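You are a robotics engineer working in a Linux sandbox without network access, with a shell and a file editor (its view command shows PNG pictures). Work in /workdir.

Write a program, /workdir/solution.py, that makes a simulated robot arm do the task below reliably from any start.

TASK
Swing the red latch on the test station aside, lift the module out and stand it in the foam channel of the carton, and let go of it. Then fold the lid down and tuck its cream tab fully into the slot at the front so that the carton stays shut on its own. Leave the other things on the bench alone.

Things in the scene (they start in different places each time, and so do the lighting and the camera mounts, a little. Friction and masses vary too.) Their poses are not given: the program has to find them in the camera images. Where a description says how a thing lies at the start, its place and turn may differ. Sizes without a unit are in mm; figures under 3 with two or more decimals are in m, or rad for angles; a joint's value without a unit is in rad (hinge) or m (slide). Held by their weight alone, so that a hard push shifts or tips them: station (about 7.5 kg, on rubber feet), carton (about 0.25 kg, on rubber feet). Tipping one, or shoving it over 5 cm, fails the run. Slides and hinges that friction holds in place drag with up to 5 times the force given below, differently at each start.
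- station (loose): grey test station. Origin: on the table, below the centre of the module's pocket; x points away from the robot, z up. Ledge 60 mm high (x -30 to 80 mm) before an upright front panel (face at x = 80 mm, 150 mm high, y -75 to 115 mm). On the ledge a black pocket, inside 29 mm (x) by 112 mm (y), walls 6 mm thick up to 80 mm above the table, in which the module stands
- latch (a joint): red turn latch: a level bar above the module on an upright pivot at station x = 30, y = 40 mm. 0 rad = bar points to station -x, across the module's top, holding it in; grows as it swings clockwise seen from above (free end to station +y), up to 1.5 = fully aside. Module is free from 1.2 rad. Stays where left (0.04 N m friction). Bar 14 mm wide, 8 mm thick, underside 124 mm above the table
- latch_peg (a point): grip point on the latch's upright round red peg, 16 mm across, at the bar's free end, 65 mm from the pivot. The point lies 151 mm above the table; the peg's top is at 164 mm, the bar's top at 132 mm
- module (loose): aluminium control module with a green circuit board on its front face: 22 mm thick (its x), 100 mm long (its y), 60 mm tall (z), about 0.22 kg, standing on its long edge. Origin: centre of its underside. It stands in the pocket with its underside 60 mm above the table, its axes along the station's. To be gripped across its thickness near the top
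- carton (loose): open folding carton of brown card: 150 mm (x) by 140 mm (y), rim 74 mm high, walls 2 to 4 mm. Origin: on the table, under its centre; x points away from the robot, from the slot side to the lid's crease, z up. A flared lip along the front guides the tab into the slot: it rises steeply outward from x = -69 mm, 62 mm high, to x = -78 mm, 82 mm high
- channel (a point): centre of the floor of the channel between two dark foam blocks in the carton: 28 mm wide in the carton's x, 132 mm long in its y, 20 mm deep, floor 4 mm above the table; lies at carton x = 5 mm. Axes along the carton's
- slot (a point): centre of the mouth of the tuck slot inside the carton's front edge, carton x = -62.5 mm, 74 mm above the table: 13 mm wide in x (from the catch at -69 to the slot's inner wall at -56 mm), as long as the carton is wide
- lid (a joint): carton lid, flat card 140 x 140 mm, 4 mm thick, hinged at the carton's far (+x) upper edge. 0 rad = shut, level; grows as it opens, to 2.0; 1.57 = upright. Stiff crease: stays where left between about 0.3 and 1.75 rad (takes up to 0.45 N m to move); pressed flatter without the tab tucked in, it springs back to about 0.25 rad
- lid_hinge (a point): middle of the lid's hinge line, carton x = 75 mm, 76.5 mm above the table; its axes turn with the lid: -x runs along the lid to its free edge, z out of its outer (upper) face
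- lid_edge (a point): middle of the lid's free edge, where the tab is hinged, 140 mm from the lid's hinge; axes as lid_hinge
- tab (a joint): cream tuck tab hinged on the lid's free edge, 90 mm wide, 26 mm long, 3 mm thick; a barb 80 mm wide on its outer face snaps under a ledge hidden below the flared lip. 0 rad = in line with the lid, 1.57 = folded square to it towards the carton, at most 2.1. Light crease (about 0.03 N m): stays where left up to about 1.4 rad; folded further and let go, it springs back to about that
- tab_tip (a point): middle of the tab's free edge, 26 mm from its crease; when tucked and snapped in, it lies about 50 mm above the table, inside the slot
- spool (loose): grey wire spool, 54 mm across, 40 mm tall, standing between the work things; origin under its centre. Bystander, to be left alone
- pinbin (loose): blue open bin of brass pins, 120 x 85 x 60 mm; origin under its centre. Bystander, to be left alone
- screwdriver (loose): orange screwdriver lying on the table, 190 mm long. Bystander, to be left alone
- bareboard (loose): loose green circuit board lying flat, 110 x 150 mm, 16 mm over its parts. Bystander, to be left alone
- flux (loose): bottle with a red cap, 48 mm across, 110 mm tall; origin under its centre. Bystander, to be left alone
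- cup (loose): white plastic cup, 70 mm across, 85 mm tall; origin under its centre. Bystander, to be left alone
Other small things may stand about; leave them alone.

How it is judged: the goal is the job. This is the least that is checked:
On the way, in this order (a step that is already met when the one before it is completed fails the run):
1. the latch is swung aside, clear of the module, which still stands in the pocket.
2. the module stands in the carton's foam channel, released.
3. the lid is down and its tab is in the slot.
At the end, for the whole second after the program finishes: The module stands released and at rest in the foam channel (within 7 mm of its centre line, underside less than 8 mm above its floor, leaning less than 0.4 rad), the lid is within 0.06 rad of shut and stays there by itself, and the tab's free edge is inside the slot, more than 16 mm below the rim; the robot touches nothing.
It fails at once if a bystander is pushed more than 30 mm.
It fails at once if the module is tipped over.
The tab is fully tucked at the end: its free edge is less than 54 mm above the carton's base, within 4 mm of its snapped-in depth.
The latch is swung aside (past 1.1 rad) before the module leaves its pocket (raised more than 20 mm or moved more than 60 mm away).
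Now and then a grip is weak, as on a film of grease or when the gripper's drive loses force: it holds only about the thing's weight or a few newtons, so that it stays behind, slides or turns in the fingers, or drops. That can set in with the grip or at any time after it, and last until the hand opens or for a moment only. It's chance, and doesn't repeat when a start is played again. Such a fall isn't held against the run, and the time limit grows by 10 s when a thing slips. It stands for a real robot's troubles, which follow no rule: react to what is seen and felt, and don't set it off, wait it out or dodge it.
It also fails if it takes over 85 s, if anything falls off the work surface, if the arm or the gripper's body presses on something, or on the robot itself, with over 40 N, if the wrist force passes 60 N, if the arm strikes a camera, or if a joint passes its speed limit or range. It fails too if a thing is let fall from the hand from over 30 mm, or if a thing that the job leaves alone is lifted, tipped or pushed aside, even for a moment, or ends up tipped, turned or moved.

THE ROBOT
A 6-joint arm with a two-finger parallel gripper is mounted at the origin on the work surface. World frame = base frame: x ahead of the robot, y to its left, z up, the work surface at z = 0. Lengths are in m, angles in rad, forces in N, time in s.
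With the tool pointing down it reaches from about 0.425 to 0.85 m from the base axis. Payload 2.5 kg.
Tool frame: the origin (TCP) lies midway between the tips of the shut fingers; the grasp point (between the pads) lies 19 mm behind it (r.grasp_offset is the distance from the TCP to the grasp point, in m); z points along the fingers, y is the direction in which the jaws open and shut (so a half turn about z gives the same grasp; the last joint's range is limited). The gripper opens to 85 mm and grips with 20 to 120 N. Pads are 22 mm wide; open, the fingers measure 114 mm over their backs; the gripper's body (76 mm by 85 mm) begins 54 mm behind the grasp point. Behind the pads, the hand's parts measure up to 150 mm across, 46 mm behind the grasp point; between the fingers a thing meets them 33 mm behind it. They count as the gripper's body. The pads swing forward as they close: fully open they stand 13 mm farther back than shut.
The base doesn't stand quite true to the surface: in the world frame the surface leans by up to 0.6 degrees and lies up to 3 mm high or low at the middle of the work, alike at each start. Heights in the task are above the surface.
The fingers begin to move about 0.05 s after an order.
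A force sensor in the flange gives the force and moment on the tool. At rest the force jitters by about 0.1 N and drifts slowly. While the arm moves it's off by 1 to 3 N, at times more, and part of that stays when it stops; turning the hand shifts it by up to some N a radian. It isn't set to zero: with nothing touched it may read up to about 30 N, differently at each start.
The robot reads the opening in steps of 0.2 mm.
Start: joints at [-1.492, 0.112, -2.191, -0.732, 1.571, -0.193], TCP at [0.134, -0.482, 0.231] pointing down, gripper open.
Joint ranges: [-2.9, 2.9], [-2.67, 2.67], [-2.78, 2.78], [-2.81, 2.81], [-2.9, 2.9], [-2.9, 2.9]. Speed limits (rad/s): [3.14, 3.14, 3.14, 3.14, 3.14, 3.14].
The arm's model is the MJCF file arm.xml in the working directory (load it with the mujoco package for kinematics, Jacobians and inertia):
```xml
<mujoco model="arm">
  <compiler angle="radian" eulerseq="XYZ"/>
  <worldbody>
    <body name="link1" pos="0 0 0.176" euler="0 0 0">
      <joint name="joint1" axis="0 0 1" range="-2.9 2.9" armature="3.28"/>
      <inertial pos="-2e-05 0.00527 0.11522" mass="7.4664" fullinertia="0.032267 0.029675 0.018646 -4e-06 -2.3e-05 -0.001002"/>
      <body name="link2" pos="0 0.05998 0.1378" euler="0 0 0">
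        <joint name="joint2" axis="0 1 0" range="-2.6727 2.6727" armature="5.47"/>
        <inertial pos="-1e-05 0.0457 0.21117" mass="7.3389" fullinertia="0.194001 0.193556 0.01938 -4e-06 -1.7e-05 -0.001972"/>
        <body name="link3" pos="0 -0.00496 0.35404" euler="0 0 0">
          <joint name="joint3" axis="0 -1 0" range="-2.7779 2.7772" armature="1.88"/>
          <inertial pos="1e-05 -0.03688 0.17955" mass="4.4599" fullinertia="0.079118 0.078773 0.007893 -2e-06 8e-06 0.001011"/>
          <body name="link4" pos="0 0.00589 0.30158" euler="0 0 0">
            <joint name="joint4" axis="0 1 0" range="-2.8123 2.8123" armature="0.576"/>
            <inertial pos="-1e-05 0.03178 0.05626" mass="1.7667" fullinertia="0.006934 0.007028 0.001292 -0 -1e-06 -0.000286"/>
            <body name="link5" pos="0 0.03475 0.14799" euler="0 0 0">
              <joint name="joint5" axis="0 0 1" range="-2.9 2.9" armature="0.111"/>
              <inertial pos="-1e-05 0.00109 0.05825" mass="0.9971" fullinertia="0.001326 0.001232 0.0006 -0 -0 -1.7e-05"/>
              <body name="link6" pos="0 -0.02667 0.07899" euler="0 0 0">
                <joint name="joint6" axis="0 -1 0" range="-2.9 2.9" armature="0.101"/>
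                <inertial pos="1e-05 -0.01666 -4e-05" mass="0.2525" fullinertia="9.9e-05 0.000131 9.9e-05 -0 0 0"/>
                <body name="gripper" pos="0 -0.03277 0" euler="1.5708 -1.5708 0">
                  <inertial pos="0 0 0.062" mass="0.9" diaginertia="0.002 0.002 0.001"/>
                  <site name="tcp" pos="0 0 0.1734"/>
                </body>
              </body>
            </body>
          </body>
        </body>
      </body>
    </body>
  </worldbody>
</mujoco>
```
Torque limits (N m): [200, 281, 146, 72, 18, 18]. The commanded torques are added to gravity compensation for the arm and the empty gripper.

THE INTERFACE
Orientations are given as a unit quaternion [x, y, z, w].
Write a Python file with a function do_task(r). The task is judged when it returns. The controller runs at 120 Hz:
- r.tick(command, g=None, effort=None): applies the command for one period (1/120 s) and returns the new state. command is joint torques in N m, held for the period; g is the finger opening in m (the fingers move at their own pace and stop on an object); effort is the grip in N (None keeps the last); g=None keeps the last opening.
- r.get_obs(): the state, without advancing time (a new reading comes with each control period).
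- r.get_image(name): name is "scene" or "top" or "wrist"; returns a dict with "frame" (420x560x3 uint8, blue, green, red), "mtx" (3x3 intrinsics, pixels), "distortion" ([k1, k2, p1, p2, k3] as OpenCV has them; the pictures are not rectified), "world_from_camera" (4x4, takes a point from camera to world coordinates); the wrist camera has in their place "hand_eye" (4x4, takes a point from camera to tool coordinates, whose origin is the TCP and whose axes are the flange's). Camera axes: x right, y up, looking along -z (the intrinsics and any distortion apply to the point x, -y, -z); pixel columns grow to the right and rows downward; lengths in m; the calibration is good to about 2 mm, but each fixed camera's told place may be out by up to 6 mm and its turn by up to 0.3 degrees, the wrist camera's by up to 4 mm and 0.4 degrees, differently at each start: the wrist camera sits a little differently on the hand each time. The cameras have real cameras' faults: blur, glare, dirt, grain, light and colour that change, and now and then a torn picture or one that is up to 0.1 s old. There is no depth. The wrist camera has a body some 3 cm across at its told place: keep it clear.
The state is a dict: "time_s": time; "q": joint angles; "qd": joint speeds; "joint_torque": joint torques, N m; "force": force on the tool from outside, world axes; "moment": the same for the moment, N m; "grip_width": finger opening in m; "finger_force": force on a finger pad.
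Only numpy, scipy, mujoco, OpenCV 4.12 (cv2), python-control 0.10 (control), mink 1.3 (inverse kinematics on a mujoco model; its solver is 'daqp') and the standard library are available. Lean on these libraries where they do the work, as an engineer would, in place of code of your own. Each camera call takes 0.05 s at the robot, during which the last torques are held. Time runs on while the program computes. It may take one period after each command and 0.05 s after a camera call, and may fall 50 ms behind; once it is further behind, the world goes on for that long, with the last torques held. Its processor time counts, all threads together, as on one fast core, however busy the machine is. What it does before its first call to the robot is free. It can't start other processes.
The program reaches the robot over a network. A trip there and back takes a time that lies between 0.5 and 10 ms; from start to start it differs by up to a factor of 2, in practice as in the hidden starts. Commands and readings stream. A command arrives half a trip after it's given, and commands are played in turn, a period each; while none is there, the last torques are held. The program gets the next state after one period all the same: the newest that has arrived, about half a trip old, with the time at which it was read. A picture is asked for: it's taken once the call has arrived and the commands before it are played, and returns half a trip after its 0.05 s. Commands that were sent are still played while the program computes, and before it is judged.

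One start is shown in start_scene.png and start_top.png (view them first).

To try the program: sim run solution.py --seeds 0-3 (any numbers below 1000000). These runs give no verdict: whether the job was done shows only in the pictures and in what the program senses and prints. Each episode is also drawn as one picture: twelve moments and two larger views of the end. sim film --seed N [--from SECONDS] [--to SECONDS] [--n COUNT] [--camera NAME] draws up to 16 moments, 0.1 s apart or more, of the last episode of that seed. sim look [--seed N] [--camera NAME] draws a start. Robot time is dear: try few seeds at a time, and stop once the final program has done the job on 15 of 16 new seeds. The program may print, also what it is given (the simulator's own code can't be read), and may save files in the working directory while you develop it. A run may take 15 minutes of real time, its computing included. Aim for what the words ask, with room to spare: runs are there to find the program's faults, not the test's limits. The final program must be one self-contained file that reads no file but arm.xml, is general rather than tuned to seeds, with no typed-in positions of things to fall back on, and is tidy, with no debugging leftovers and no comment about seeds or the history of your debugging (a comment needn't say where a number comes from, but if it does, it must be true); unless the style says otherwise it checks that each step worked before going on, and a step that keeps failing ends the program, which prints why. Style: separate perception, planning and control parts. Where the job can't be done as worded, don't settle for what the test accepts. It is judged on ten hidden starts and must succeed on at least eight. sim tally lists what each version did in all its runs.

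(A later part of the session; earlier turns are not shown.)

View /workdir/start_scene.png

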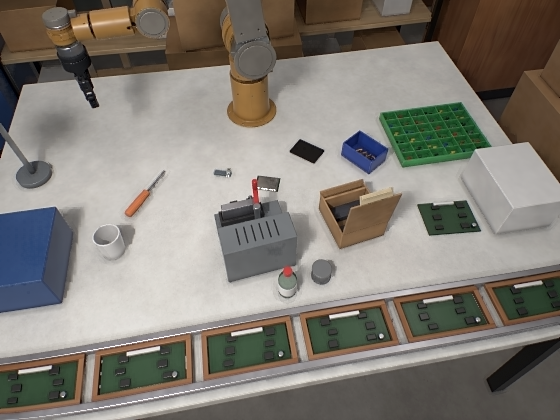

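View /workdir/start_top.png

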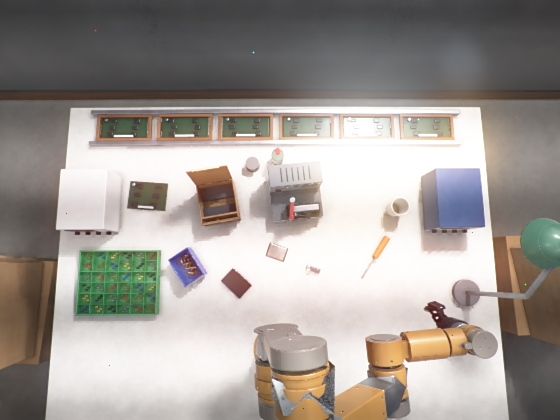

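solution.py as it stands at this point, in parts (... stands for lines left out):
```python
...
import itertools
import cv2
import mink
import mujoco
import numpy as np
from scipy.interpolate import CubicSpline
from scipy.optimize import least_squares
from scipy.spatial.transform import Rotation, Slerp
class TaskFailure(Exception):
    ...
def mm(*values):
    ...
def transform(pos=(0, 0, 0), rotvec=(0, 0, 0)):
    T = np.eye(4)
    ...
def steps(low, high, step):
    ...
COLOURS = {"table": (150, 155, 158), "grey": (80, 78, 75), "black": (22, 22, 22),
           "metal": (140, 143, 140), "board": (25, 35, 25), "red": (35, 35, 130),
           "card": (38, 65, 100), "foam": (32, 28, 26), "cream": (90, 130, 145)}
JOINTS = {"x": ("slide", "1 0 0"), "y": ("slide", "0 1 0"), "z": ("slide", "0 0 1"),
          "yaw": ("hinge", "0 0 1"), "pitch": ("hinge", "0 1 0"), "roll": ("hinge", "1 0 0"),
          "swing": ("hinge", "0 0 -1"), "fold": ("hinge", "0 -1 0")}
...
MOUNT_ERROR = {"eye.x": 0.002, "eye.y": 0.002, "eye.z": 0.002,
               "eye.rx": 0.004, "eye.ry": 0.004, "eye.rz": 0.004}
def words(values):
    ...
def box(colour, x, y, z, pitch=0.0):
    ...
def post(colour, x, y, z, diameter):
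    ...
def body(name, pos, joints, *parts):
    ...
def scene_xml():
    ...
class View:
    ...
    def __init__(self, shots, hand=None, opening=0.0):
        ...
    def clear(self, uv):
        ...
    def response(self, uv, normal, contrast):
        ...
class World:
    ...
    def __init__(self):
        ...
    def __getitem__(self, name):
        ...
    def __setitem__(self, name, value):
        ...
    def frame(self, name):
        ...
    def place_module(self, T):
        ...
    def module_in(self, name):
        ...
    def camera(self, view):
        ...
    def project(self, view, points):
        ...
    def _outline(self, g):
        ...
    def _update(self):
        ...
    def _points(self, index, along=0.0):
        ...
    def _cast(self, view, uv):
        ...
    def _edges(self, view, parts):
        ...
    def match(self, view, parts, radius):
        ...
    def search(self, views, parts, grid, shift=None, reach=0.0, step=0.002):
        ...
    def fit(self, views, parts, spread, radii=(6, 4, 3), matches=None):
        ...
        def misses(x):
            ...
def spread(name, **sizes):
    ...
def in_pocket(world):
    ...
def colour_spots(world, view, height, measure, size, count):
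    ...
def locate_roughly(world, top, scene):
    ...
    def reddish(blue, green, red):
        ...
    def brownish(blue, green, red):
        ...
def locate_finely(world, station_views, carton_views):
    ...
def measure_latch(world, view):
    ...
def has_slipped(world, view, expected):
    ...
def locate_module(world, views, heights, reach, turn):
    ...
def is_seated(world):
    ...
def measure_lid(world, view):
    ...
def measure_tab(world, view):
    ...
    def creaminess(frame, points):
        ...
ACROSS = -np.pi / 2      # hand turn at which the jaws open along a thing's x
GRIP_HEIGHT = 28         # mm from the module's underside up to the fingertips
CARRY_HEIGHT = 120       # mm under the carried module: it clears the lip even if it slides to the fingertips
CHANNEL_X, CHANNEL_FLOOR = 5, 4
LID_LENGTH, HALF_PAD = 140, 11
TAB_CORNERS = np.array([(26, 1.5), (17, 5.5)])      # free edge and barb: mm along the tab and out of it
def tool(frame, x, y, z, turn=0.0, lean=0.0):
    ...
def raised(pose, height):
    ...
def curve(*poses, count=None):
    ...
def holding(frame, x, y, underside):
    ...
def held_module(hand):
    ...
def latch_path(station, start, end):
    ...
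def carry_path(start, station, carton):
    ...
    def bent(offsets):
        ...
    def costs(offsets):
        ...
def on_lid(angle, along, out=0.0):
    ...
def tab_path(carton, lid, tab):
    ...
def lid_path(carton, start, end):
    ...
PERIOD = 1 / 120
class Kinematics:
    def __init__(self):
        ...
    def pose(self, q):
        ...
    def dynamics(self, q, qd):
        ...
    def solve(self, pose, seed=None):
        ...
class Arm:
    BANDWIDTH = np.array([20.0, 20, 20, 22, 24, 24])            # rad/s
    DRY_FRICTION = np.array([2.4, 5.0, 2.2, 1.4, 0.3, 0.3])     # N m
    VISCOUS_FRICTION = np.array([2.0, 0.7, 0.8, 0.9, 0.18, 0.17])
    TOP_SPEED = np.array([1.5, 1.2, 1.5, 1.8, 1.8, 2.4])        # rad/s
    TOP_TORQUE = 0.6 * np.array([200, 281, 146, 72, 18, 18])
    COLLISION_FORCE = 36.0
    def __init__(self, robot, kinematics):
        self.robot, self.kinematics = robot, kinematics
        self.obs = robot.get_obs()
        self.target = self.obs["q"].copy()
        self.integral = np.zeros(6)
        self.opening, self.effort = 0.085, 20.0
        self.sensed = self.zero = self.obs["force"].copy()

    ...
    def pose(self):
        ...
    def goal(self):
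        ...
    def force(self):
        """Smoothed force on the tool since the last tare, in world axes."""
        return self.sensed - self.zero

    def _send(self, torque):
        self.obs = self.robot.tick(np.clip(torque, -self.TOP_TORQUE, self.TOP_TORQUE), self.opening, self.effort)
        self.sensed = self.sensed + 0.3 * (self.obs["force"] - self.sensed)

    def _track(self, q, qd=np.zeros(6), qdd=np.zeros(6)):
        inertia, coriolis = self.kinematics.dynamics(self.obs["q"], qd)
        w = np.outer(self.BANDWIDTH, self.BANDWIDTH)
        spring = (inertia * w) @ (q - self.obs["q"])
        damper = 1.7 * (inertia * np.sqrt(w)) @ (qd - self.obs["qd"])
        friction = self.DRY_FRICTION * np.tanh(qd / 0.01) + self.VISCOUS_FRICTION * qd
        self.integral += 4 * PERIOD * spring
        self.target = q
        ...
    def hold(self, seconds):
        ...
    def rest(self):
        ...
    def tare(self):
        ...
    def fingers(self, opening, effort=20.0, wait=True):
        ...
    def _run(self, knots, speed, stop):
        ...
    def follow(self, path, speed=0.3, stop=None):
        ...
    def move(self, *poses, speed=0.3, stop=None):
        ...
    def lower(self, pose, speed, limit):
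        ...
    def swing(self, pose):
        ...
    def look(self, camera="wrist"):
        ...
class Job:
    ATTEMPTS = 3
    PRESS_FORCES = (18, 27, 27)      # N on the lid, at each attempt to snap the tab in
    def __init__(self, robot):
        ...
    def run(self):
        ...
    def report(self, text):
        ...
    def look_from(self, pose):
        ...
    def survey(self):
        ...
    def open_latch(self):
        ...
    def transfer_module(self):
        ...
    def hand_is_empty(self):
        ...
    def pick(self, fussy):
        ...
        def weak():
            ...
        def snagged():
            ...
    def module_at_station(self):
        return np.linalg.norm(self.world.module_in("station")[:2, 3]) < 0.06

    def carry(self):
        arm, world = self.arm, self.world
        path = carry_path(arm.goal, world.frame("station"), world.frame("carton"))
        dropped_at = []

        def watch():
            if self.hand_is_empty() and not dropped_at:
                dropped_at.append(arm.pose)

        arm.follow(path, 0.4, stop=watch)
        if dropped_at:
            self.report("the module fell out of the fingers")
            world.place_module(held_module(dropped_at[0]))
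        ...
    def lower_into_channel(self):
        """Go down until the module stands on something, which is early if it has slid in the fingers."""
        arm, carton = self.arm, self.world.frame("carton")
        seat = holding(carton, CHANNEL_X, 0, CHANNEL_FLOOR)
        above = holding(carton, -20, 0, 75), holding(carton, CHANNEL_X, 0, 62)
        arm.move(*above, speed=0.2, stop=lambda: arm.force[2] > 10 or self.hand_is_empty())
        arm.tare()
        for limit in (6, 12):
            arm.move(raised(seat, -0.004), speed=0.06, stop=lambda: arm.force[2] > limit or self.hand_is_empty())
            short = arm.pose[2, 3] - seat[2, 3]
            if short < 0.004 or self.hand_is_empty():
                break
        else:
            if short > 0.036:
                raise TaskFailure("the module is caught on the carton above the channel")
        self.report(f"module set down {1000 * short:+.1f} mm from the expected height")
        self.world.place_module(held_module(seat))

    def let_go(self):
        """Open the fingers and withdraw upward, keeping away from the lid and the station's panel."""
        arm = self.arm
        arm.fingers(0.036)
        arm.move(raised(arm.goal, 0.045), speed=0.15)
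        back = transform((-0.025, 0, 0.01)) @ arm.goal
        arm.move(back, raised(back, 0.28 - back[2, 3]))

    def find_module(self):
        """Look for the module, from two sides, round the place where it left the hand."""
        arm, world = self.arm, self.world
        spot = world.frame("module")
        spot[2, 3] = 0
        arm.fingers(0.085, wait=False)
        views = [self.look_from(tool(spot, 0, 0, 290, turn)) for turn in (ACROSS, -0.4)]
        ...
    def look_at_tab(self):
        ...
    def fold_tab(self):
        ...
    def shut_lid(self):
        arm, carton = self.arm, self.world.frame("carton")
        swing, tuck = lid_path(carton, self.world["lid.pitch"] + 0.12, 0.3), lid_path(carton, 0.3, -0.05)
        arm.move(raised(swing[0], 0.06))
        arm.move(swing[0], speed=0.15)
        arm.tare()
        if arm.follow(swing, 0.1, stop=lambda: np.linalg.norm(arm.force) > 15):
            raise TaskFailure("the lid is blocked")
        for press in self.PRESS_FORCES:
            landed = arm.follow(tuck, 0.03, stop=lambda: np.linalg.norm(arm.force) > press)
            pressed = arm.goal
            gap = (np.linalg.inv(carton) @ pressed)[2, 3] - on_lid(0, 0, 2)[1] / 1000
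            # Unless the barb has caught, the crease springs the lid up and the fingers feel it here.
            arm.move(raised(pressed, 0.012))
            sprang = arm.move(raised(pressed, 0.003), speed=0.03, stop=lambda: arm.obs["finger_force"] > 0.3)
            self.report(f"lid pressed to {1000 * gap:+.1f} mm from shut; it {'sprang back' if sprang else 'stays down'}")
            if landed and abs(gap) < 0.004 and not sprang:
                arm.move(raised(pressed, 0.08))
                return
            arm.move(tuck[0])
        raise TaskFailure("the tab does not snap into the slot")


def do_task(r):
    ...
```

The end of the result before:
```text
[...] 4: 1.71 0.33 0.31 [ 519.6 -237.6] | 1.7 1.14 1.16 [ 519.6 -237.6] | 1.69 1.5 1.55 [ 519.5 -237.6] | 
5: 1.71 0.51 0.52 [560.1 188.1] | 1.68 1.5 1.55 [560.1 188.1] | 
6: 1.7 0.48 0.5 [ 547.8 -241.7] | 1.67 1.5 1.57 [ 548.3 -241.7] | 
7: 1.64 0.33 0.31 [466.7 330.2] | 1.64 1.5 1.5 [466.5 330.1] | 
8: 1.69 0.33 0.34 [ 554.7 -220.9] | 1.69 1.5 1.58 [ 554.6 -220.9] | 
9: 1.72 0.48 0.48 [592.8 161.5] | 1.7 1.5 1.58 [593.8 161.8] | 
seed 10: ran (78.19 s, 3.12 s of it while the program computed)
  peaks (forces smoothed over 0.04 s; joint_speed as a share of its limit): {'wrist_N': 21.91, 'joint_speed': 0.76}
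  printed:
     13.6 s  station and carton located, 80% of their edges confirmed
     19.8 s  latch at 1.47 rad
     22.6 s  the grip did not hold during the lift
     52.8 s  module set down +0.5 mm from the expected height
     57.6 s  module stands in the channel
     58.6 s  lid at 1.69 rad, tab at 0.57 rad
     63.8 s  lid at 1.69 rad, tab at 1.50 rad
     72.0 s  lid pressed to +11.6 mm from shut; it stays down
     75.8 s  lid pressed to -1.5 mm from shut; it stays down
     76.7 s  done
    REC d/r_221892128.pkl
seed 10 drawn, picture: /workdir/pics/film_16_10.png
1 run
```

```bash
cd /workdir; python show.py 10 8 20 21 28
```

View /workdir/m.png

View /workdir/m2.png

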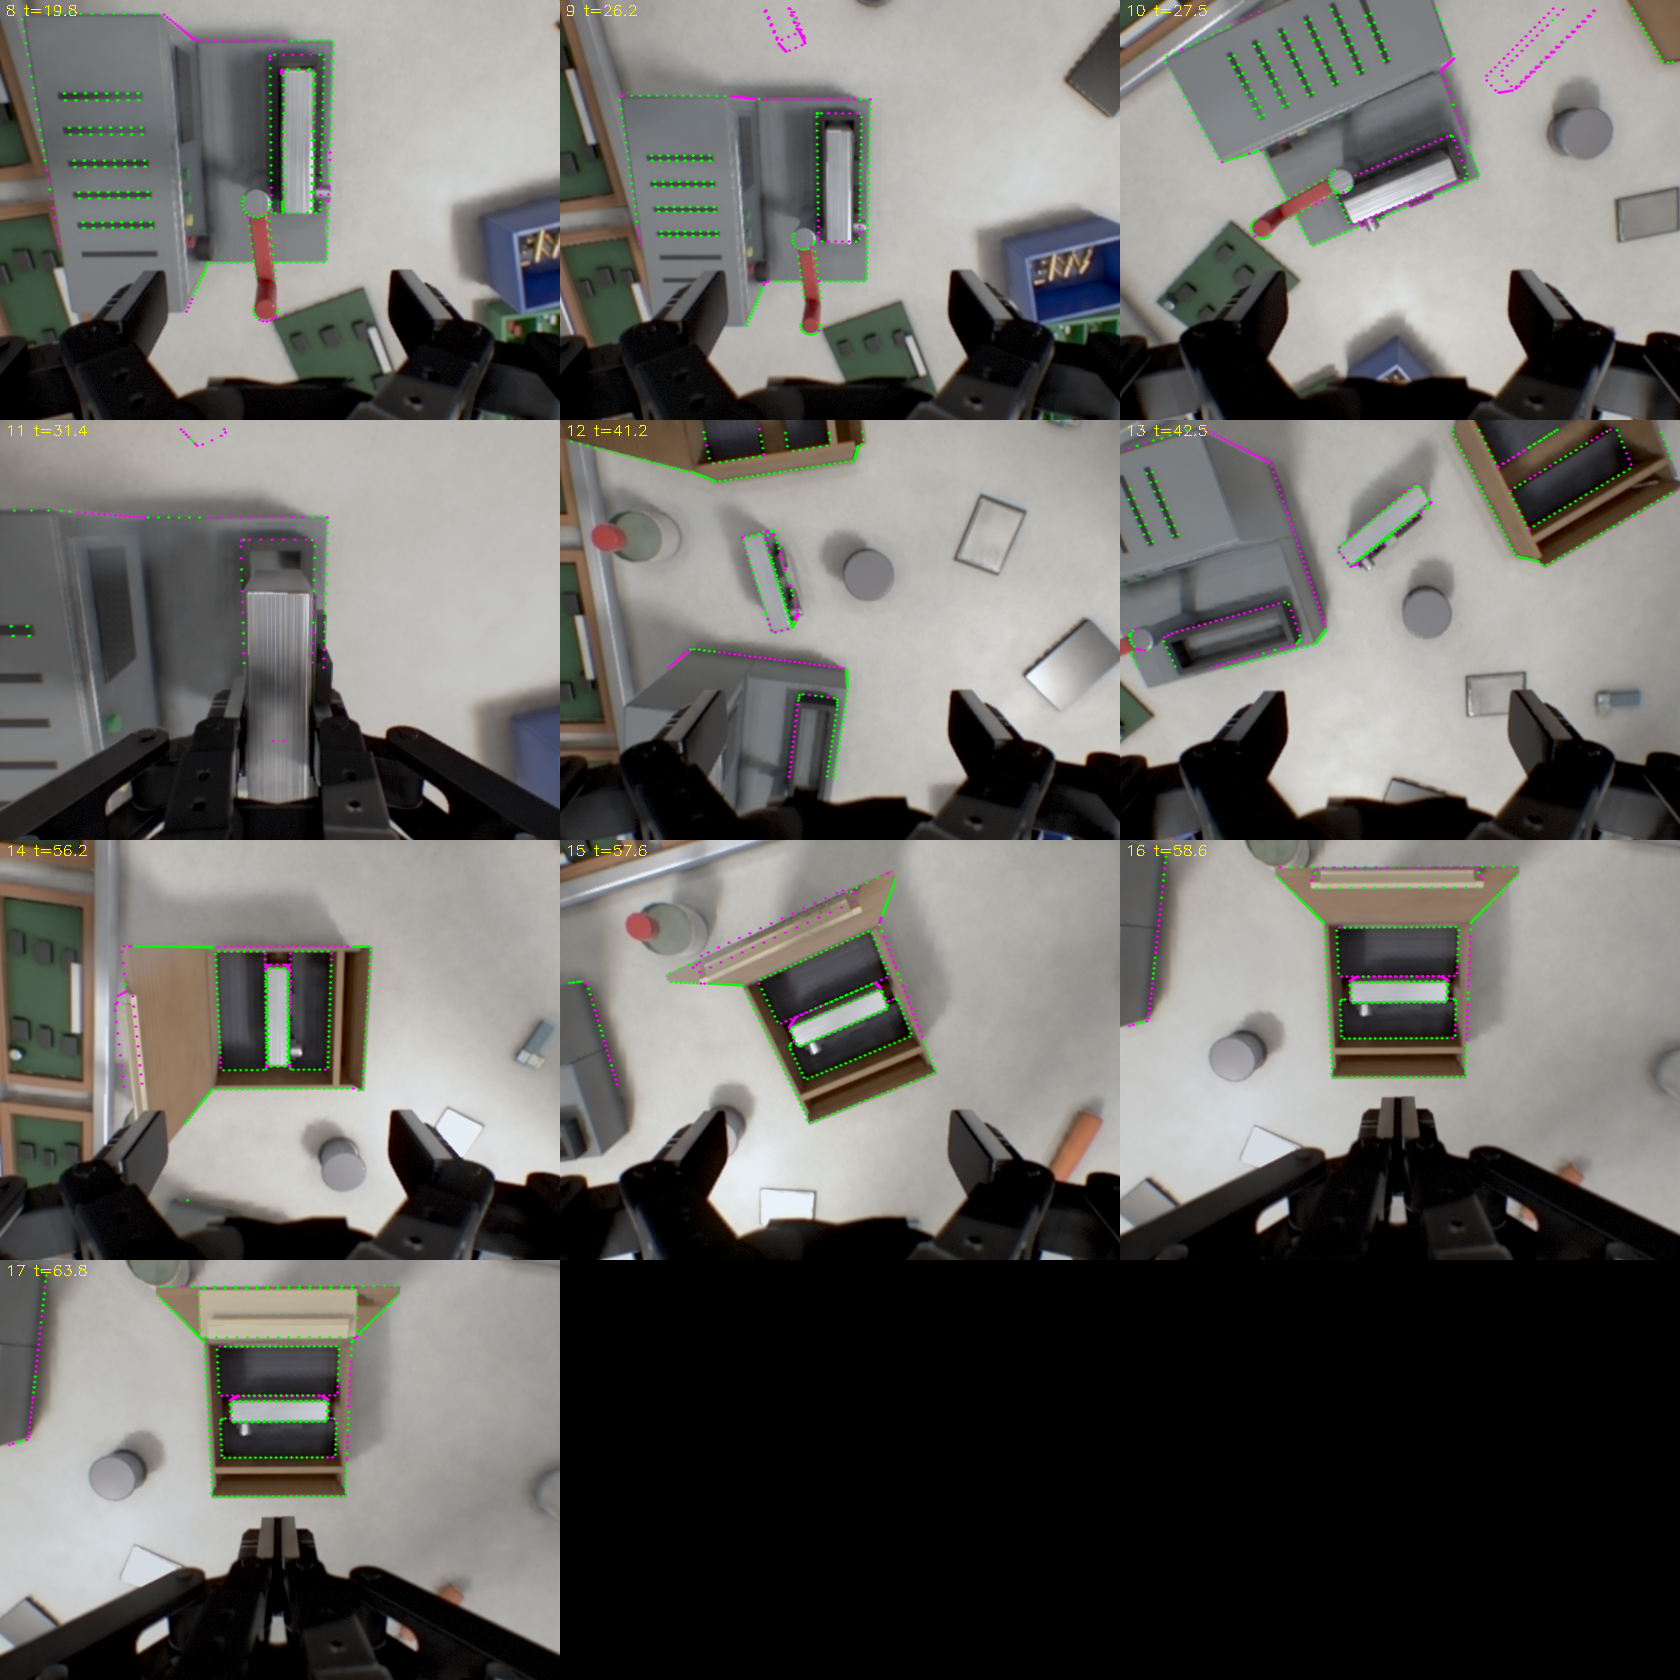

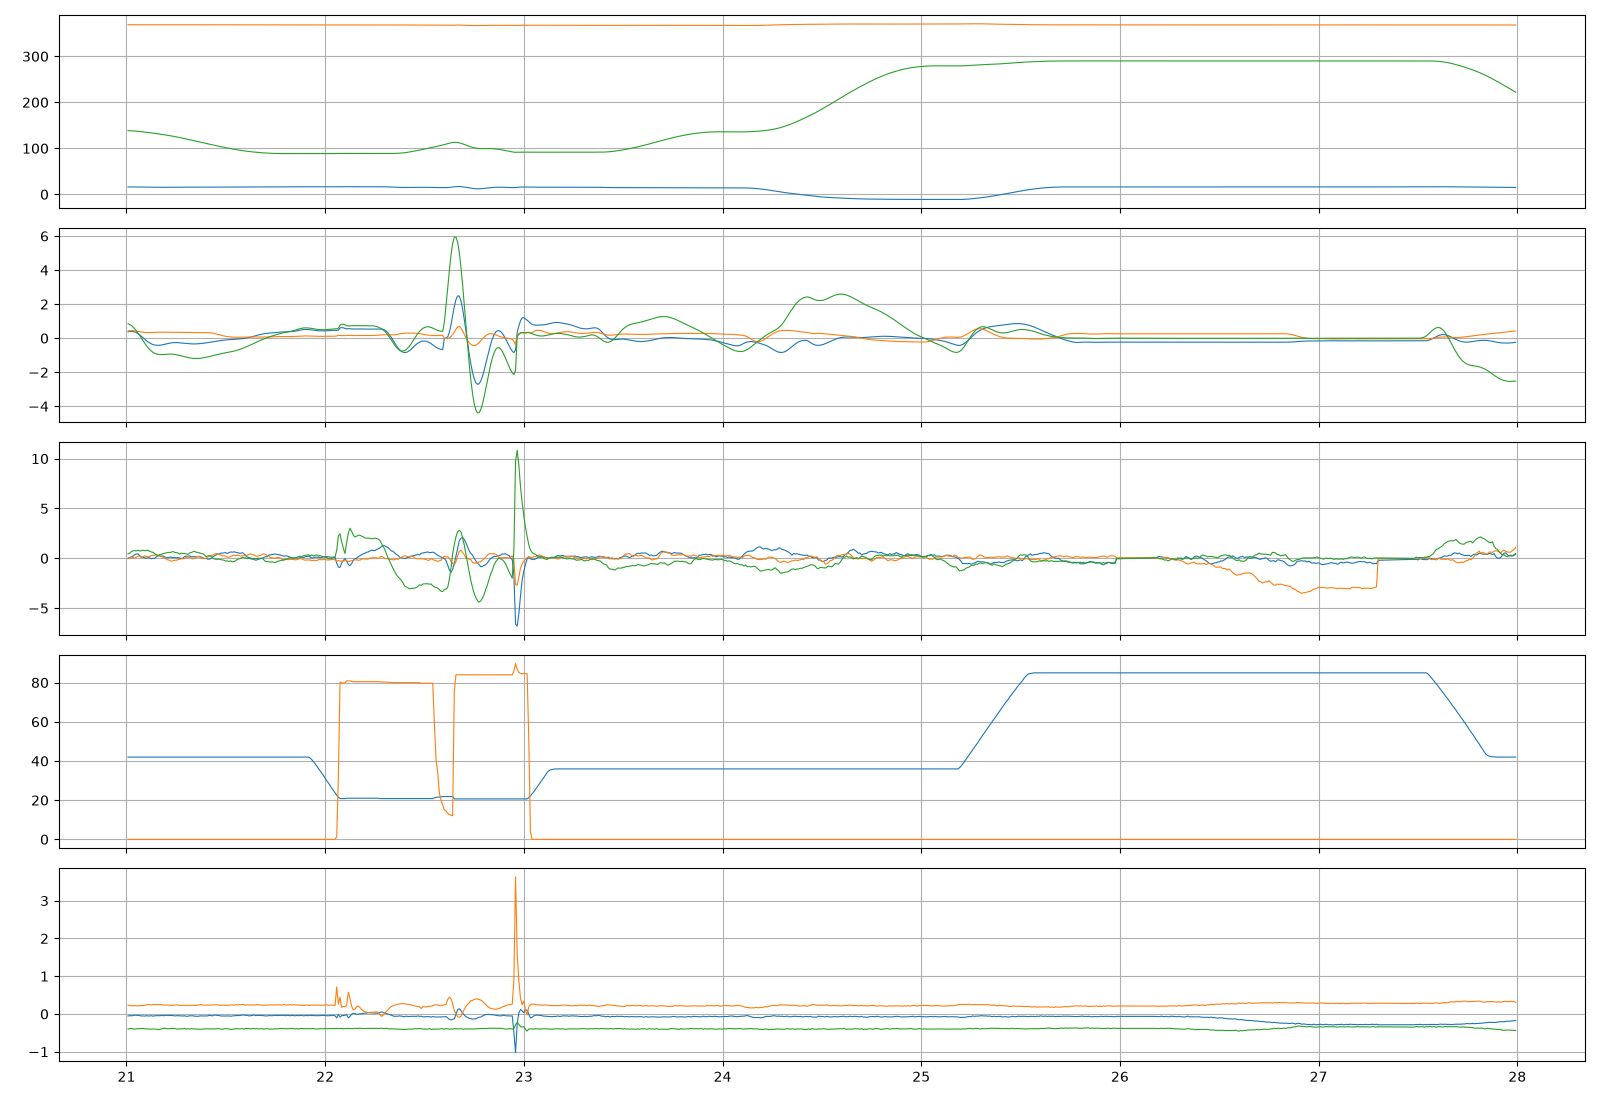

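```bash
cd /workdir; python - <<'E'
s=open('solution.py').read()
def rep(a,b):
    global s
    assert a in s,a
    s=s.replace(a,b)
rep('''np.zeros(6)
                return True''','''np.zeros(6)
                self.hold(0.25)
                return True''')
rep('landed and abs(gap) < 0.004 and','landed and -0.005 < gap < 0.002 and')
rep('''        def watch():
''','''        def watch():
            """Notes a fall, but lets the fast move run to its smooth end."""
''')
i=s.index('        above = holding');j=s.index('    def let_go')
s=s[:i]+'''        self.world.place_module(held_module(seat))
        arm.move(holding(carton, -20, 0, 75), holding(carton, CHANNEL_X, 0, 62), speed=0.2,
                 stop=lambda: arm.force[2] > 10 or self.hand_is_empty())
        arm.tare()
        for limit in (6, 12):
            arm.move(raised(seat, -0.004), speed=0.06, stop=lambda: arm.force[2] > limit or self.hand_is_empty())
            early = arm.pose[2, 3] - seat[2, 3]
            if early < 0.004 or self.hand_is_empty():
                break
        if self.hand_is_empty():
            self.report("the module fell out of the fingers over the carton")
        elif early > 0.036:
            raise TaskFailure("the module is caught on the carton above the channel")
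        else:
            self.report(f"module set down {1000 * early:+.1f} mm from the expected height")

'''+s[j:]
open('solution.py','w').write(s)
E
cat solution.py | sed -n '255,900p'; awk 'length>120' solution.py; python -m pyflakes solution.py
```

```text
        across, along = view.response(uv[:, None] + normal[:, None] * trials[:, None], normal, contrast)
        inner = across[:, 1:-1]
        peak = (inner >= across[:, :-2]) & (inner > across[:, 2:]) & (inner > 1.5 * np.abs(along[:, 1:-1]))
        merit = np.where(peak, np.minimum(inner, 12) * (1 - 0.6 * np.abs(trials[1:-1]) / radius), 0)
        found, best = merit.max(axis=1) > 1.0, merit.argmax(axis=1) + 1
        a, b, c = (across[np.arange(len(index)), best + k] for k in (-1, 0, 1))
        shift = found * (trials[best] + 0.25 * (a - c) / np.minimum(a - 2 * b + c, -1e-6))
        return index, uv + normal * shift[:, None], normal, found * np.clip(b / 8, 0, 1)

    def search(self, views, parts, grid, shift=None, reach=0.0, step=0.002):
        """Try every combination of the grid's joint values, with the thing named by `shift` moved by
        up to `reach` over the table. Keeps the best and returns its score, which is at most 1."""
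        offsets = np.array([(x, y, 0) for x, y in itertools.product(steps(-reach, reach, step), repeat=2)])
        best = (-np.inf, self.state.copy(), offsets[0])
        for values in itertools.product(*grid.values()):
            for name, value in zip(grid, values):
                self[name] = value
            total, count = np.zeros(len(offsets)), 20
            for view in views:
                index, _, normal, contrast = self._edges(view, parts)
                if len(index):
                    uv = self.project(view, self._points(index)[:, None] + offsets)
                    across, along = view.response(uv, normal, contrast)
                    total += np.clip((across - 0.5 * np.abs(along)) / 6, -0.3, 1).sum(axis=0)
                    count += len(index)
            if total.max() / count > best[0]:
                best = (total.max() / count, self.state.copy(), offsets[total.argmax()])
        score, self.state, offset = best
        if shift:
            self[f"{shift}.x"] += offset[0]
            self[f"{shift}.y"] += offset[1]
        return score

    def fit(self, views, parts, spread, radii=(6, 4, 3), matches=None):
        """Robust least squares on the values named in `spread`, which gives how far each may be off.
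        Edges are sought anew within each of the radii (pixels), unless `matches` gives those of the
        first round. Returns the share of the model's edges that the pictures confirm."""
        free = [self.names.index(name) for name in spread]
        prior, sigma = self.state[free], np.array(list(spread.values()))

        def misses(x):
            self.state[free] = prior + x * sigma
            self._update()
            return np.concatenate([((self.project(view, self._points(index)) - uv) * normal).sum(axis=1)
                                   for view, (index, uv, normal, _) in zip(views, matches)])

        x = np.zeros(len(free))
        for round_, radius in enumerate(radii):
            if round_ or matches is None:
                matches = [self.match(view, parts, radius) for view in views]
            strength = np.concatenate([match[3] for match in matches])
            miss = misses(x)
            for _ in range(2):
                weight = np.sqrt(strength / (1 + (3 * miss / radius) ** 2)) / 2
                x = least_squares(lambda x: np.r_[weight * misses(x), x], x, method="lm", ftol=0.1).x
                miss = misses(x)
        return np.sum((np.abs(miss) < 1.5) & (strength > 0)) / max(len(miss), 1)


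def spread(name, **sizes):
    return {f"{name}.{joint}": size for joint, size in sizes.items()}


def in_pocket(world):
    return world.frame("station") @ transform(mm(0, 0, 60))


def colour_spots(world, view, height, measure, size, count):
    """The places within the arm's reach, at this height, where a colour measure is strongest."""
    cell = 0.004
    x, y = np.meshgrid(steps(0.3, 0.85, cell), steps(-0.7, 0.7, cell), indexing="ij")
    uv = world.project(view, np.dstack([x, y, np.full_like(x, height)])).astype(np.float32)
    blue, green, red = cv2.split(cv2.remap(view.image, uv, None, cv2.INTER_LINEAR))
    strength = cv2.GaussianBlur(measure(blue, green, red) / (blue + green + red + 60), (0, 0), size / cell)
    strength[(np.hypot(x, y) < 0.4) | (np.hypot(x, y) > 0.85)] = -1
    for _ in range(count):
        k = np.unravel_index(strength.argmax(), x.shape)
        yield np.array([x[k], y[k]])
        strength[np.hypot(x - x[k], y - y[k]) < 0.06] = -1


def locate_roughly(world, top, scene):
    """Find the station by its red latch and the carton by its brown card in the fixed cameras."""
    world["lid.pitch"], world["tab.fold"], world["latch.swing"] = 1.7, 0.3, 0.1

    def reddish(blue, green, red):
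        return red - green - 1.5 * np.abs(green - blue)

    def brownish(blue, green, red):
        return np.clip(np.minimum(red - green, 2 * (green - blue)), 0, 25)

    # For each thing: its parts, likely spots, where such a spot lies on it, and how far off that may be.
    things = ((("station", "latch"), colour_spots(world, top, 0.14, reddish, 0.008, 3), mm(-10, 43), 0.025),
              (("carton", "lid"), colour_spots(world, top, 0.08, brownish, 0.04, 2), mm(25, 0), 0.055))
    for parts, spots, spot_on_thing, reach in things:
        name, candidates = parts[0], []
        for spot in spots:
            world[f"{name}.x"], world[f"{name}.y"] = spot - spot_on_thing
            world.search([top], parts, {f"{name}.yaw": steps(-0.8, 0.8, 0.1)}, name, reach, 0.005)
            yaws = world[f"{name}.yaw"] + steps(-0.1, 0.1, 0.05)
            score = world.search([top, scene], parts, {f"{name}.yaw": yaws}, name, 0.009, 0.003)
            candidates.append((score, world.state.copy()))
        score, world.state = max(candidates, key=lambda candidate: candidate[0])
        if score < 0.2:
            raise TaskFailure(f"the fixed cameras do not show the {name}")
    world.place_module(in_pocket(world))


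def locate_finely(world, station_views, carton_views):
    """Fit both things, and the error of the wrist camera's mount, to views taken with the hand turned
    several ways. Each view is first fitted alone, as the mount's error makes them disagree."""
    unknowns, matches = {**MOUNT_ERROR, **spread("table", z=0.005, pitch=0.006, roll=0.006)}, []
    for name, views in (("station", station_views), ("carton", carton_views)):
        yaws = world[f"{name}.yaw"] + steps(-0.09, 0.09, 0.03)
        world.search(views[:1], (name,), {f"{name}.yaw": yaws}, name, 0.018)
        world.place_module(in_pocket(world))
        start = world.state.copy()
        for view in views:
            world.search([view], (name,), {}, name, 0.012, 0.0015)
            world.fit([view], (name,), {**spread(name, x=0.005, y=0.005, yaw=0.03), "table.z": 0.005}, (4, 3))
            matches.append(world.match(view, (name,), 3))
            world.state = start.copy()
        unknowns.update(spread(name, x=0.01, y=0.01, yaw=0.05))
    views = station_views + carton_views
    world.fit(views, ("station", "carton"), unknowns, (12,), matches)
    world.place_module(in_pocket(world))
    world.search(station_views, ("latch",), {"latch.swing": steps(0, 0.7, 0.05)})
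    world.search(carton_views, ("lid",), {"lid.pitch": steps(1.3, 2.0, 0.03)})
    unknowns.update({"latch.swing": 0.1, "lid.pitch": 0.05})
    return world.fit(views, ("station", "latch", "carton", "lid"), unknowns, (4, 3, 3))


def measure_latch(world, view):
    """Update the latch's angle and the module's place in its pocket."""
    world.search([view], ("latch",), {"latch.swing": steps(0, 1.55, 0.04)})
    world.fit([view], ("latch", "module"), {"latch.swing": 0.05, **spread("module", x=0.003, y=0.003, yaw=0.02)})


def has_slipped(world, view, expected):
    """Whether the held module has slid or turned away from where the grip should have it."""
    view.gap = 45      # the module's top lies in front of the fingers
    world.place_module(expected)
    match = world.fit([view], ("module",), spread("module", x=0.003, y=0.005, z=0.01, roll=0.1))
    slip = np.linalg.inv(expected) @ world.frame("module")
    return match < 0.35 or np.linalg.norm(slip[:3, 3]) > 0.011 or abs(slip[2, 1]) > 0.12


def locate_module(world, views, heights, reach, turn):
    """Seek the module, standing at one of these heights, around its believed place and turn.
    Returns whether it was found."""
    world["module.pitch"] = world["module.roll"] = 0.0
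    grid = {"module.z": heights, "module.yaw": world["module.yaw"] + steps(-turn, turn, 0.08)}
    world.search(views, ("module",), grid, "module", reach, 0.003)
    return world.fit(views, ("module",), spread("module", x=0.004, y=0.004, z=0.004, yaw=0.05), (4, 3, 3)) > 0.4


def is_seated(world):
    pose = world.module_in("carton")
    return abs(pose[0, 3] - 0.005) < 0.006 and abs(pose[1, 3]) < 0.02 and pose[2, 3] < 0.011


def measure_lid(world, view):
    """Update the open lid's angle, and the carton's place, which a push may have changed."""
    world.search([view], ("lid",), {"lid.pitch": world["lid.pitch"] + steps(-0.3, 0.2, 0.02)})
    unknowns = {**spread("carton", x=0.002, y=0.002, yaw=0.02), "lid.pitch": 0.05}
    if world.fit([view], ("carton", "lid"), unknowns, (5, 3, 3)) < 0.3:
        raise TaskFailure("the carton does not look as expected")


def measure_tab(world, view):
    """Update the tab's angle from how far its cream reaches in front of the upright lid, seen from above.
    Folds beyond 1.5 rad look alike from there."""
    def creaminess(frame, points):
        """Cream is yellower, paler and brighter than card; no one of these tells under every light."""
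        uv = world.project(view, points @ frame[:3, :3].T + frame[:3, 3]).astype(np.float32)
        blue, green, red = 1 + np.median(cv2.remap(view.image, uv[None], None, cv2.INTER_LINEAR)[0], axis=0)
        hue = (green - blue) / (red - blue) if red - blue > 8 else 0.0
        return hue + green / red + 0.15 * np.log(green)

    card = creaminess(world.frame("lid"), mm(*itertools.product(range(-125, -90, 5), (-62, -58, 58, 62), [-2])))
    free_edge = mm(*itertools.product([-26], range(-35, 36, 2), [-1.5]))
    folds, creamy = steps(0.15, 1.5, 0.03), []
    for fold in folds:
        world["tab.fold"] = fold
        creamy.append(np.clip((creaminess(world.frame("tab"), free_edge) - card - 0.2) / 0.08, -0.5, 1))
    world["tab.fold"] = folds[np.cumsum(creamy).argmax()]


# ======================================================================================
# Planning
# ======================================================================================

ACROSS = -np.pi / 2      # hand turn at which the jaws open along a thing's x
GRIP_HEIGHT = 28         # mm from the module's underside up to the fingertips
CARRY_HEIGHT = 120       # mm under the carried module: it clears the lip even if it slides to the fingertips
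CHANNEL_X, CHANNEL_FLOOR = 5, 4
LID_LENGTH, HALF_PAD = 140, 11
TAB_CORNERS = np.array([(26, 1.5), (17, 5.5)])      # free edge and barb: mm along the tab and out of it


def tool(frame, x, y, z, turn=0.0, lean=0.0):
    """Tool pose at a point (mm) of a thing's frame: pointing down, turned about the vertical, and
    leaning so that the fingers point towards the thing's +x."""
    return (frame @ transform(mm(x, y, z), (0, -lean, 0)) @ transform(rotvec=(0, 0, turn))
            @ transform(rotvec=(np.pi, 0, 0)))


def raised(pose, height):
    return transform((0, 0, height)) @ pose


def curve(*poses, count=None):
    """Poses along the Bezier curve with these control poses; two of them give a straight line."""
    points = np.array([pose[:3, 3] for pose in poses])
    turn = Slerp([0, 1], Rotation.from_matrix([poses[0][:3, :3], poses[-1][:3, :3]]))
    path = []
    for s in np.linspace(0, 1, count or 4 * len(poses) - 1):
        p = points
        while len(p) > 1:
            p = (1 - s) * p[:-1] + s * p[1:]
        path.append(transform(p[0], turn(s).as_rotvec()))
    return path


def holding(frame, x, y, underside):
    """Tool pose that holds the module with the middle of its underside at this point (mm) of a frame."""
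    return tool(frame, x, y, underside + GRIP_HEIGHT, ACROSS)


def held_module(hand):
    return hand @ np.linalg.inv(holding(np.eye(4), 0, 0, 0))


def latch_path(station, start, end):
    """Round the latch's pivot with the peg between the pads, which face along the swing."""
    return [tool(station, 30 - 65 * np.cos(a), 40 + 65 * np.sin(a), 139, turn=-a)
            for a in np.linspace(start, end, 12)]


def carry_path(start, station, carton):
    """The smoothest level way to a point over the carton that keeps in front of the latch and the lid,
    and far enough from the robot's base."""
    path = curve(start, holding(carton, -20, 0, CARRY_HEIGHT), count=17)
    line = np.array([pose[:2, 3] for pose in path])

    def bent(offsets):
        return line + np.pad(offsets.reshape(-1, 2), ((1, 1), (0, 0)))

    def costs(offsets):
        points = bent(offsets)
        sx, sy = ((points - station[:2, 3]) @ station[:2, :2]).T
        cx, cy = ((points - carton[:2, 3]) @ carton[:2, :2]).T
        trespass = (sx + np.minimum(0.015, 0.3 * np.abs(sy)) - 1.5 * np.maximum(np.abs(sy - 0.02) - 0.16, 0),
                    cx + 0.02 - 1.5 * np.maximum(np.abs(cy) - 0.11, 0),
                    0.405 - np.linalg.norm(points, axis=1))
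        return np.r_[np.diff(points, 2, axis=0).ravel(), 2 * np.maximum(trespass, 0).ravel()]

    best = least_squares(costs, np.zeros(line[1:-1].size), max_nfev=30).x
    for pose, point in zip(path, bent(best)):
        pose[:2, 3] = point
    return path


def on_lid(angle, along, out=0.0):
    """Carton x and z (mm) of a point `along` the lid from its hinge and `out` of its middle plane."""
    c, s = np.cos(angle), np.sin(angle)
    return np.array([75 - along * c + out * s, 76.5 + along * s + out * c])


def tab_path(carton, lid, tab):
    """The shut fingertips bear down on the tab's free edge and take it round its crease. The force
    runs along the upright lid, so that it neither shuts the lid nor pushes the carton. The free edge
    tends to slide towards the crease's side of the fingertips, so it starts near their other side."""
    crease, path = on_lid(lid, LID_LENGTH), []
    for fold, lag in zip(np.linspace(tab, 1.85, 12), np.linspace(7, 3, 12)):
        c, s = np.cos(lid - fold), np.sin(lid - fold)
        x = crease[0] - TAB_CORNERS[0, 0] * c + lag
        path.append(tool(carton, x, 0, crease[1] + (TAB_CORNERS @ (s, c)).max() - 1.5))
    return path


def lid_path(carton, start, end):
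    """The near edge of the shut fingertips follows the lid's outer face round the hinge."""
    path = []
    for angle in np.linspace(start, end, 14):
        x, z = on_lid(angle, 126, 2)
        path.append(tool(carton, x + HALF_PAD, 0, z))
    return path


# ======================================================================================
# Control
# ======================================================================================
< truncated lines 294-304 >
...rientation_cost=0.3)
        self.limits = [mink.ConfigurationLimit(self.model, min_distance_from_limits=0.08)]

    def pose(self, q):
        self.data.qpos[:] = q
        mujoco.mj_kinematics(self.model, self.data)
        T = transform(self.data.site_xpos[0])
        T[:3, :3] = self.data.site_xmat[0].reshape(3, 3)
        return T

    def dynamics(self, q, qd):
        """Inertia matrix and Coriolis torques."""
        self.data.qpos[:], self.data.qvel[:] = q, qd
        mujoco.mj_forward(self.model, self.data)
        inertia = np.zeros((6, 6))
        mujoco.mj_fullM(self.model, self.data, inertia)
        return inertia, self.data.qfrc_bias.copy()

    def solve(self, pose, seed=None):
        """Joint angles for a tool pose: those nearest the seed, or else the elbow-up ones."""
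        if seed is None:
            bearing = np.arctan2(pose[1, 3], pose[0, 3])
            turn = np.clip(bearing - np.arctan2(pose[1, 0], pose[0, 0]), -2.7, 2.7)
            seed = np.array([bearing, 0.3, -1.5, -0.2, np.pi / 2, turn])
        self.configuration.update(seed)
        self.task.set_target(mink.SE3.from_matrix(pose))
        for _ in range(40):
            step = mink.solve_ik(self.configuration, [self.task], 1.0, "daqp", 1e-6, limits=self.limits)
            size = np.abs(step).max()
            self.configuration.integrate_inplace(step, 0.4 / max(size, 0.4))
            if size < 2e-3:
                break
        q = self.configuration.q.copy()
        if np.abs(self.pose(q) - pose).max() > 0.002:
            raise TaskFailure(f"the arm cannot reach {pose[:3, 3].round(3)}")
        return q


class Arm:
    BANDWIDTH = np.array([20.0, 20, 20, 22, 24, 24])            # rad/s
    DRY_FRICTION = np.array([2.4, 5.0, 2.2, 1.4, 0.3, 0.3])     # N m
    VISCOUS_FRICTION = np.array([2.0, 0.7, 0.8, 0.9, 0.18, 0.17])
    TOP_SPEED = np.array([1.5, 1.2, 1.5, 1.8, 1.8, 2.4])        # rad/s
    TOP_TORQUE = 0.6 * np.array([200, 281, 146, 72, 18, 18])
    COLLISION_FORCE = 36.0

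    def __init__(self, robot, kinematics):
        self.robot, self.kinematics = robot, kinematics
        self.obs = robot.get_obs()
        self.target = self.obs["q"].copy()
        self.integral = np.zeros(6)
        self.opening, self.effort = 0.085, 20.0
        self.sensed = self.zero = self.obs["force"].copy()

    @property
    def pose(self):
        return self.kinematics.pose(self.obs["q"])

    @property
    def goal(self):
        return self.kinematics.pose(self.target)

    @property
    def force(self):
        """Smoothed force on the tool since the last tare, in world axes."""
        return self.sensed - self.zero

    def _send(self, torque):
        self.obs = self.robot.tick(np.clip(torque, -self.TOP_TORQUE, self.TOP_TORQUE), self.opening, self.effort)
        self.sensed = self.sensed + 0.3 * (self.obs["force"] - self.sensed)

    def _track(self, q, qd=np.zeros(6), qdd=np.zeros(6)):
        inertia, coriolis = self.kinematics.dynamics(self.obs["q"], qd)
        w = np.outer(self.BANDWIDTH, self.BANDWIDTH)
        spring = (inertia * w) @ (q - self.obs["q"])
        damper = 1.7 * (inertia * np.sqrt(w)) @ (qd - self.obs["qd"])
        friction = self.DRY_FRICTION * np.tanh(qd / 0.01) + self.VISCOUS_FRICTION * qd
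        self.integral += 4 * PERIOD * spring
        self.target = q
        self._send(inertia @ qdd + coriolis + friction + spring + damper + self.integral)

    def hold(self, seconds):
        for _ in range(round(seconds / PERIOD)):
            self._track(self.target)

    def rest(self):
        """Leave the arm to its joint friction, so that it stands still while the program computes."""
        self.integral[:] = 0
        self._send(np.zeros(6))

    def tare(self):
        readings = []
        for _ in range(18):
            self._track(self.target)
            readings.append(self.sensed)
        self.zero = np.mean(readings[6:], axis=0)

    def fingers(self, opening, effort=20.0, wait=True):
        """Order an opening; if asked to, wait until the fingers stand still."""
        self.opening, self.effort = opening, effort
        if wait:
            self.hold(0.15)
            for _ in range(20):
                before = self.obs["grip_width"]
                self.hold(0.1)
                if abs(self.obs["grip_width"] - before) < 0.0003:
                    break

    def _run(self, knots, speed, stop):
        """Minimum-jerk run through joint knots. Returns whether `stop` ended it early."""
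        knots = np.array(knots)
        travel = np.linalg.norm(np.diff([self.kinematics.pose(q)[:3, 3] for q in knots], axis=0), axis=1)
        times = np.maximum(travel / speed, (np.abs(np.diff(knots, axis=0)) / self.TOP_SPEED).max(axis=1)) + 1e-4
        spline = CubicSpline(np.r_[0, np.cumsum(times)] / times.sum(), knots)
        duration = max(1.875 * times.sum(), 0.3 + 2.0 * np.sqrt(travel.sum()))
        u = np.linspace(0, 1, round(duration / PERIOD) + 1)[1:, None]
        s = (10 * u**3 - 15 * u**4 + 6 * u**5)[:, 0]
        sd, sdd = 30 * (u - u**2) ** 2 / duration, 60 * (u - 3 * u**2 + 2 * u**3) / duration**2
        for q, qd, qdd in zip(spline(s), spline(s, 1) * sd, spline(s, 2) * sd**2 + spline(s, 1) * sdd):
            self._track(q, qd, qdd)
            if stop and stop():
                self.target, self.integral = self.obs["q"].copy(), np.zeros(6)
                self.hold(0.25)
                return True
            if np.linalg.norm(self.force) > self.COLLISION_FORCE:
                raise TaskFailure(f"the hand ran into something at {self.pose[:3, 3].round(3)}")
        return False

    def follow(self, path, speed=0.3, stop=None):
        """Move the tool along a path whose first pose is where it stands."""
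        self.rest()
        knots = [self.target]
        for pose in path[1:]:
            knots.append(self.kinematics.solve(pose, knots[-1]))
        return self._run(knots, speed, stop)

    def move(self, *poses, speed=0.3, stop=None):
        """Move straight to one pose, or to the last of several, cutting the corners at the others."""
        return self.follow(curve(self.goal, *poses), speed, stop)

    def lower(self, pose, speed, limit):
        """Move down to a pose. Returns whether a push of `limit` N from below stopped it early."""
        return self.move(pose, speed=speed, stop=lambda: self.force[2] > limit)

    def swing(self, pose):
        """Move in joint space; for long ways above everything on the bench."""
        self.rest()
        self._run(np.linspace(self.target, self.kinematics.solve(pose), 5), 0.9, None)

    def look(self, camera="wrist"):
        self.hold(0.05)
        self.tare()      # the arm has then stood still for longer than a picture can be old
        self.rest()
        shots = [self.robot.get_image(camera) for _ in range(3)]
        self.rest()
        return View(shots, self.pose if camera == "wrist" else None, self.obs["grip_width"])


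# ======================================================================================
# Task
# ======================================================================================

class Job:
    ATTEMPTS = 3
    PRESS_FORCES = (18, 27, 27)      # N on the lid, at each attempt to snap the tab in

    def __init__(self, robot):
        self.world = World()
        self.arm = Arm(robot, Kinematics())

    def run(self):
        self.survey()
        self.open_latch()
        self.transfer_module()
        self.fold_tab()
        self.shut_lid()

    def report(self, text):
        print(f"{self.arm.obs['time_s']:5.1f} s  {text}")

    def look_from(self, pose):
        self.arm.swing(pose)
        return self.arm.look()

    def survey(self):
        arm, world = self.arm, self.world
        locate_roughly(world, arm.look("top"), arm.look("scene"))
        arm.move(raised(arm.goal, 0.08))
        for _ in range(2):
            carton, station = world.frame("carton"), world.frame("station")
            carton_views = [self.look_from(pose) for pose in (
                tool(carton, 10, 15, 300, -ACROSS), tool(carton, 10, -15, 300, ACROSS),
                tool(carton, -55, -20, 300, ACROSS, lean=0.35))]
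            station_views = [self.look_from(pose) for pose in (
                tool(station, 30, -10, 300, ACROSS), tool(station, -25, 0, 260, ACROSS, lean=0.33),
                tool(station, -25, 30, 250))]
            match = locate_finely(world, station_views, carton_views)
            self.report(f"station and carton located, {match:.0%} of their edges confirmed")
            if match > 0.5:
                return
            arm.move(raised(arm.goal, 0.06))
        raise TaskFailure("the wrist camera's pictures do not match the station and the carton")

    def open_latch(self):
        arm, world = self.arm, self.world
        station = world.frame("station")
        for _ in range(self.ATTEMPTS):
            path = latch_path(station, world["latch.swing"], 1.46)
            arm.fingers(0.04, wait=False)
            arm.move(raised(path[0], 0.045))
            arm.tare()
            if not arm.lower(path[0], 0.1, 10):
                arm.fingers(0.0)
                arm.follow(path, 0.15, stop=lambda: np.linalg.norm(arm.force) > 20)
                arm.fingers(0.04)
            arm.move(raised(arm.goal, 0.045))
            arm.fingers(0.085, wait=False)
            arm.move(tool(station, 15, 45, 240, ACROSS))
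            measure_latch(world, arm.look())
            self.report(f"latch at {world['latch.swing']:.2f} rad")
            if world["latch.swing"] > 1.3:
                return
        raise TaskFailure("the latch does not swing aside")

    def transfer_module(self):
        for attempt in range(self.ATTEMPTS + 1):
            if self.pick(fussy=attempt < 2) and self.carry():
                self.lower_into_channel()
            self.let_go()
            self.find_module()
            if is_seated(self.world):
                self.report("module stands in the channel")
                return
        raise TaskFailure("the module could not be stood in the channel")

    def hand_is_empty(self):
        return self.arm.obs["grip_width"] < 0.015

    def pick(self, fussy):
        """Grip the module and lift it to carrying height. A module that slips on the way is set back
        down; if not `fussy`, only when the fingers feel it. Returns whether it is held."""
        arm, world = self.arm, self.world
        station = world.frame("station")
        grasp = holding(world.frame("module"), 0, 0, 0)
        if self.module_at_station():
            top = holding(station, 0, 0, CARRY_HEIGHT)
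        else:
            top = raised(grasp, CARRY_HEIGHT / 1000 - world["module.z"])
        arm.fingers(0.042, wait=False)
        arm.move(raised(grasp, 0.12), raised(grasp, 0.05))
        arm.tare()
        if arm.lower(grasp, 0.1, 10):
            self.report("the fingers met something on the way down to the module")
            return False
        arm.fingers(0.0, effort=80)
        if self.hand_is_empty():
            self.report("the fingers closed on nothing")
            return False

        def weak():
            return self.hand_is_empty() or arm.obs["finger_force"] < 20

        def snagged():
            return arm.force[2] < -15

        foot = raised(top, grasp[2, 3] - top[2, 3] + 0.005)
        stopped = arm.move(foot, top, speed=0.12, stop=lambda: weak() or snagged())
        if not stopped and not (fussy and has_slipped(world, arm.look(), held_module(arm.pose))) and not weak():
            return True
        self.report("the grip did not hold during the lift")
        if not self.hand_is_empty():
            arm.move(foot, grasp, speed=0.08, stop=lambda: arm.force[2] > 6 or self.hand_is_empty())
        world.place_module(held_module(grasp))
        return False

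    def module_at_station(self):
        return np.linalg.norm(self.world.module_in("station")[:2, 3]) < 0.06

    def carry(self):
        arm, world = self.arm, self.world
        path = carry_path(arm.goal, world.frame("station"), world.frame("carton"))
        dropped_at = []

        def watch():
            """Notes a fall, but lets the fast move run to its smooth end."""
            if self.hand_is_empty() and not dropped_at:
                dropped_at.append(arm.pose)

        arm.follow(path, 0.4, stop=watch)
        if dropped_at:
            self.report("the module fell out of the fingers")
            world.place_module(held_module(dropped_at[0]))
        return not dropped_at

    def lower_into_channel(self):
        """Go down until the module stands on something, which is early if it has slid in the fingers."""
        arm, carton = self.arm, self.world.frame("carton")
        seat = holding(carton, CHANNEL_X, 0, CHANNEL_FLOOR)
        self.world.place_module(held_module(seat))
        arm.move(holding(carton, -20, 0, 75), holding(carton, CHANNEL_X, 0, 62), speed=0.2,
                 stop=lambda: arm.force[2] > 10 or self.hand_is_empty())
        arm.tare()
        for limit in (6, 12):
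            arm.move(raised(seat, -0.004), speed=0.06, stop=lambda: arm.force[2] > limit or self.hand_is_empty())
            early = arm.pose[2, 3] - seat[2, 3]
            if early < 0.004 or self.hand_is_empty():
                break
        if self.hand_is_empty():
            self.report("the module fell out of the fingers over the carton")
        elif early > 0.036:
            raise TaskFailure("the module is caught on the carton above the channel")
        else:
            self.report(f"module set down {1000 * early:+.1f} mm from the expected height")

    def let_go(self):
        """Open the fingers and withdraw upward, keeping away from the lid and the station's panel."""
        arm = self.arm
        arm.fingers(0.036)
        arm.move(raised(arm.goal, 0.045), speed=0.15)
        back = transform((-0.025, 0, 0.01)) @ arm.goal
        arm.move(back, raised(back, 0.28 - back[2, 3]))

    def find_module(self):
        """Look for the module, from two sides, round the place where it left the hand."""
        arm, world = self.arm, self.world
        spot = world.frame("module")
        spot[2, 3] = 0
        arm.fingers(0.085, wait=False)
        views = [self.look_from(tool(spot, 0, 0, 290, turn)) for turn in (ACROSS, -0.4)]
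        if self.module_at_station():
            heights = [0.06]
        elif np.linalg.norm(world.module_in("carton")[:2, 3]) < 0.08:
            heights = [0.004, 0.024]
        else:
            heights = [0.0]
        guess = world.state.copy()
        for reach, turn in ((0.012, 0.08), (0.09, 0.8)):
            if locate_module(world, views, heights, reach, turn):
                return
            world.state = guess.copy()
        raise TaskFailure("the module is not to be seen standing upright")

    def look_at_tab(self):
            self.report(f"lid pressed to {1000 * gap:+.1f} mm from shut; it {'sprang back' if sprang else 'stays down'}")
```

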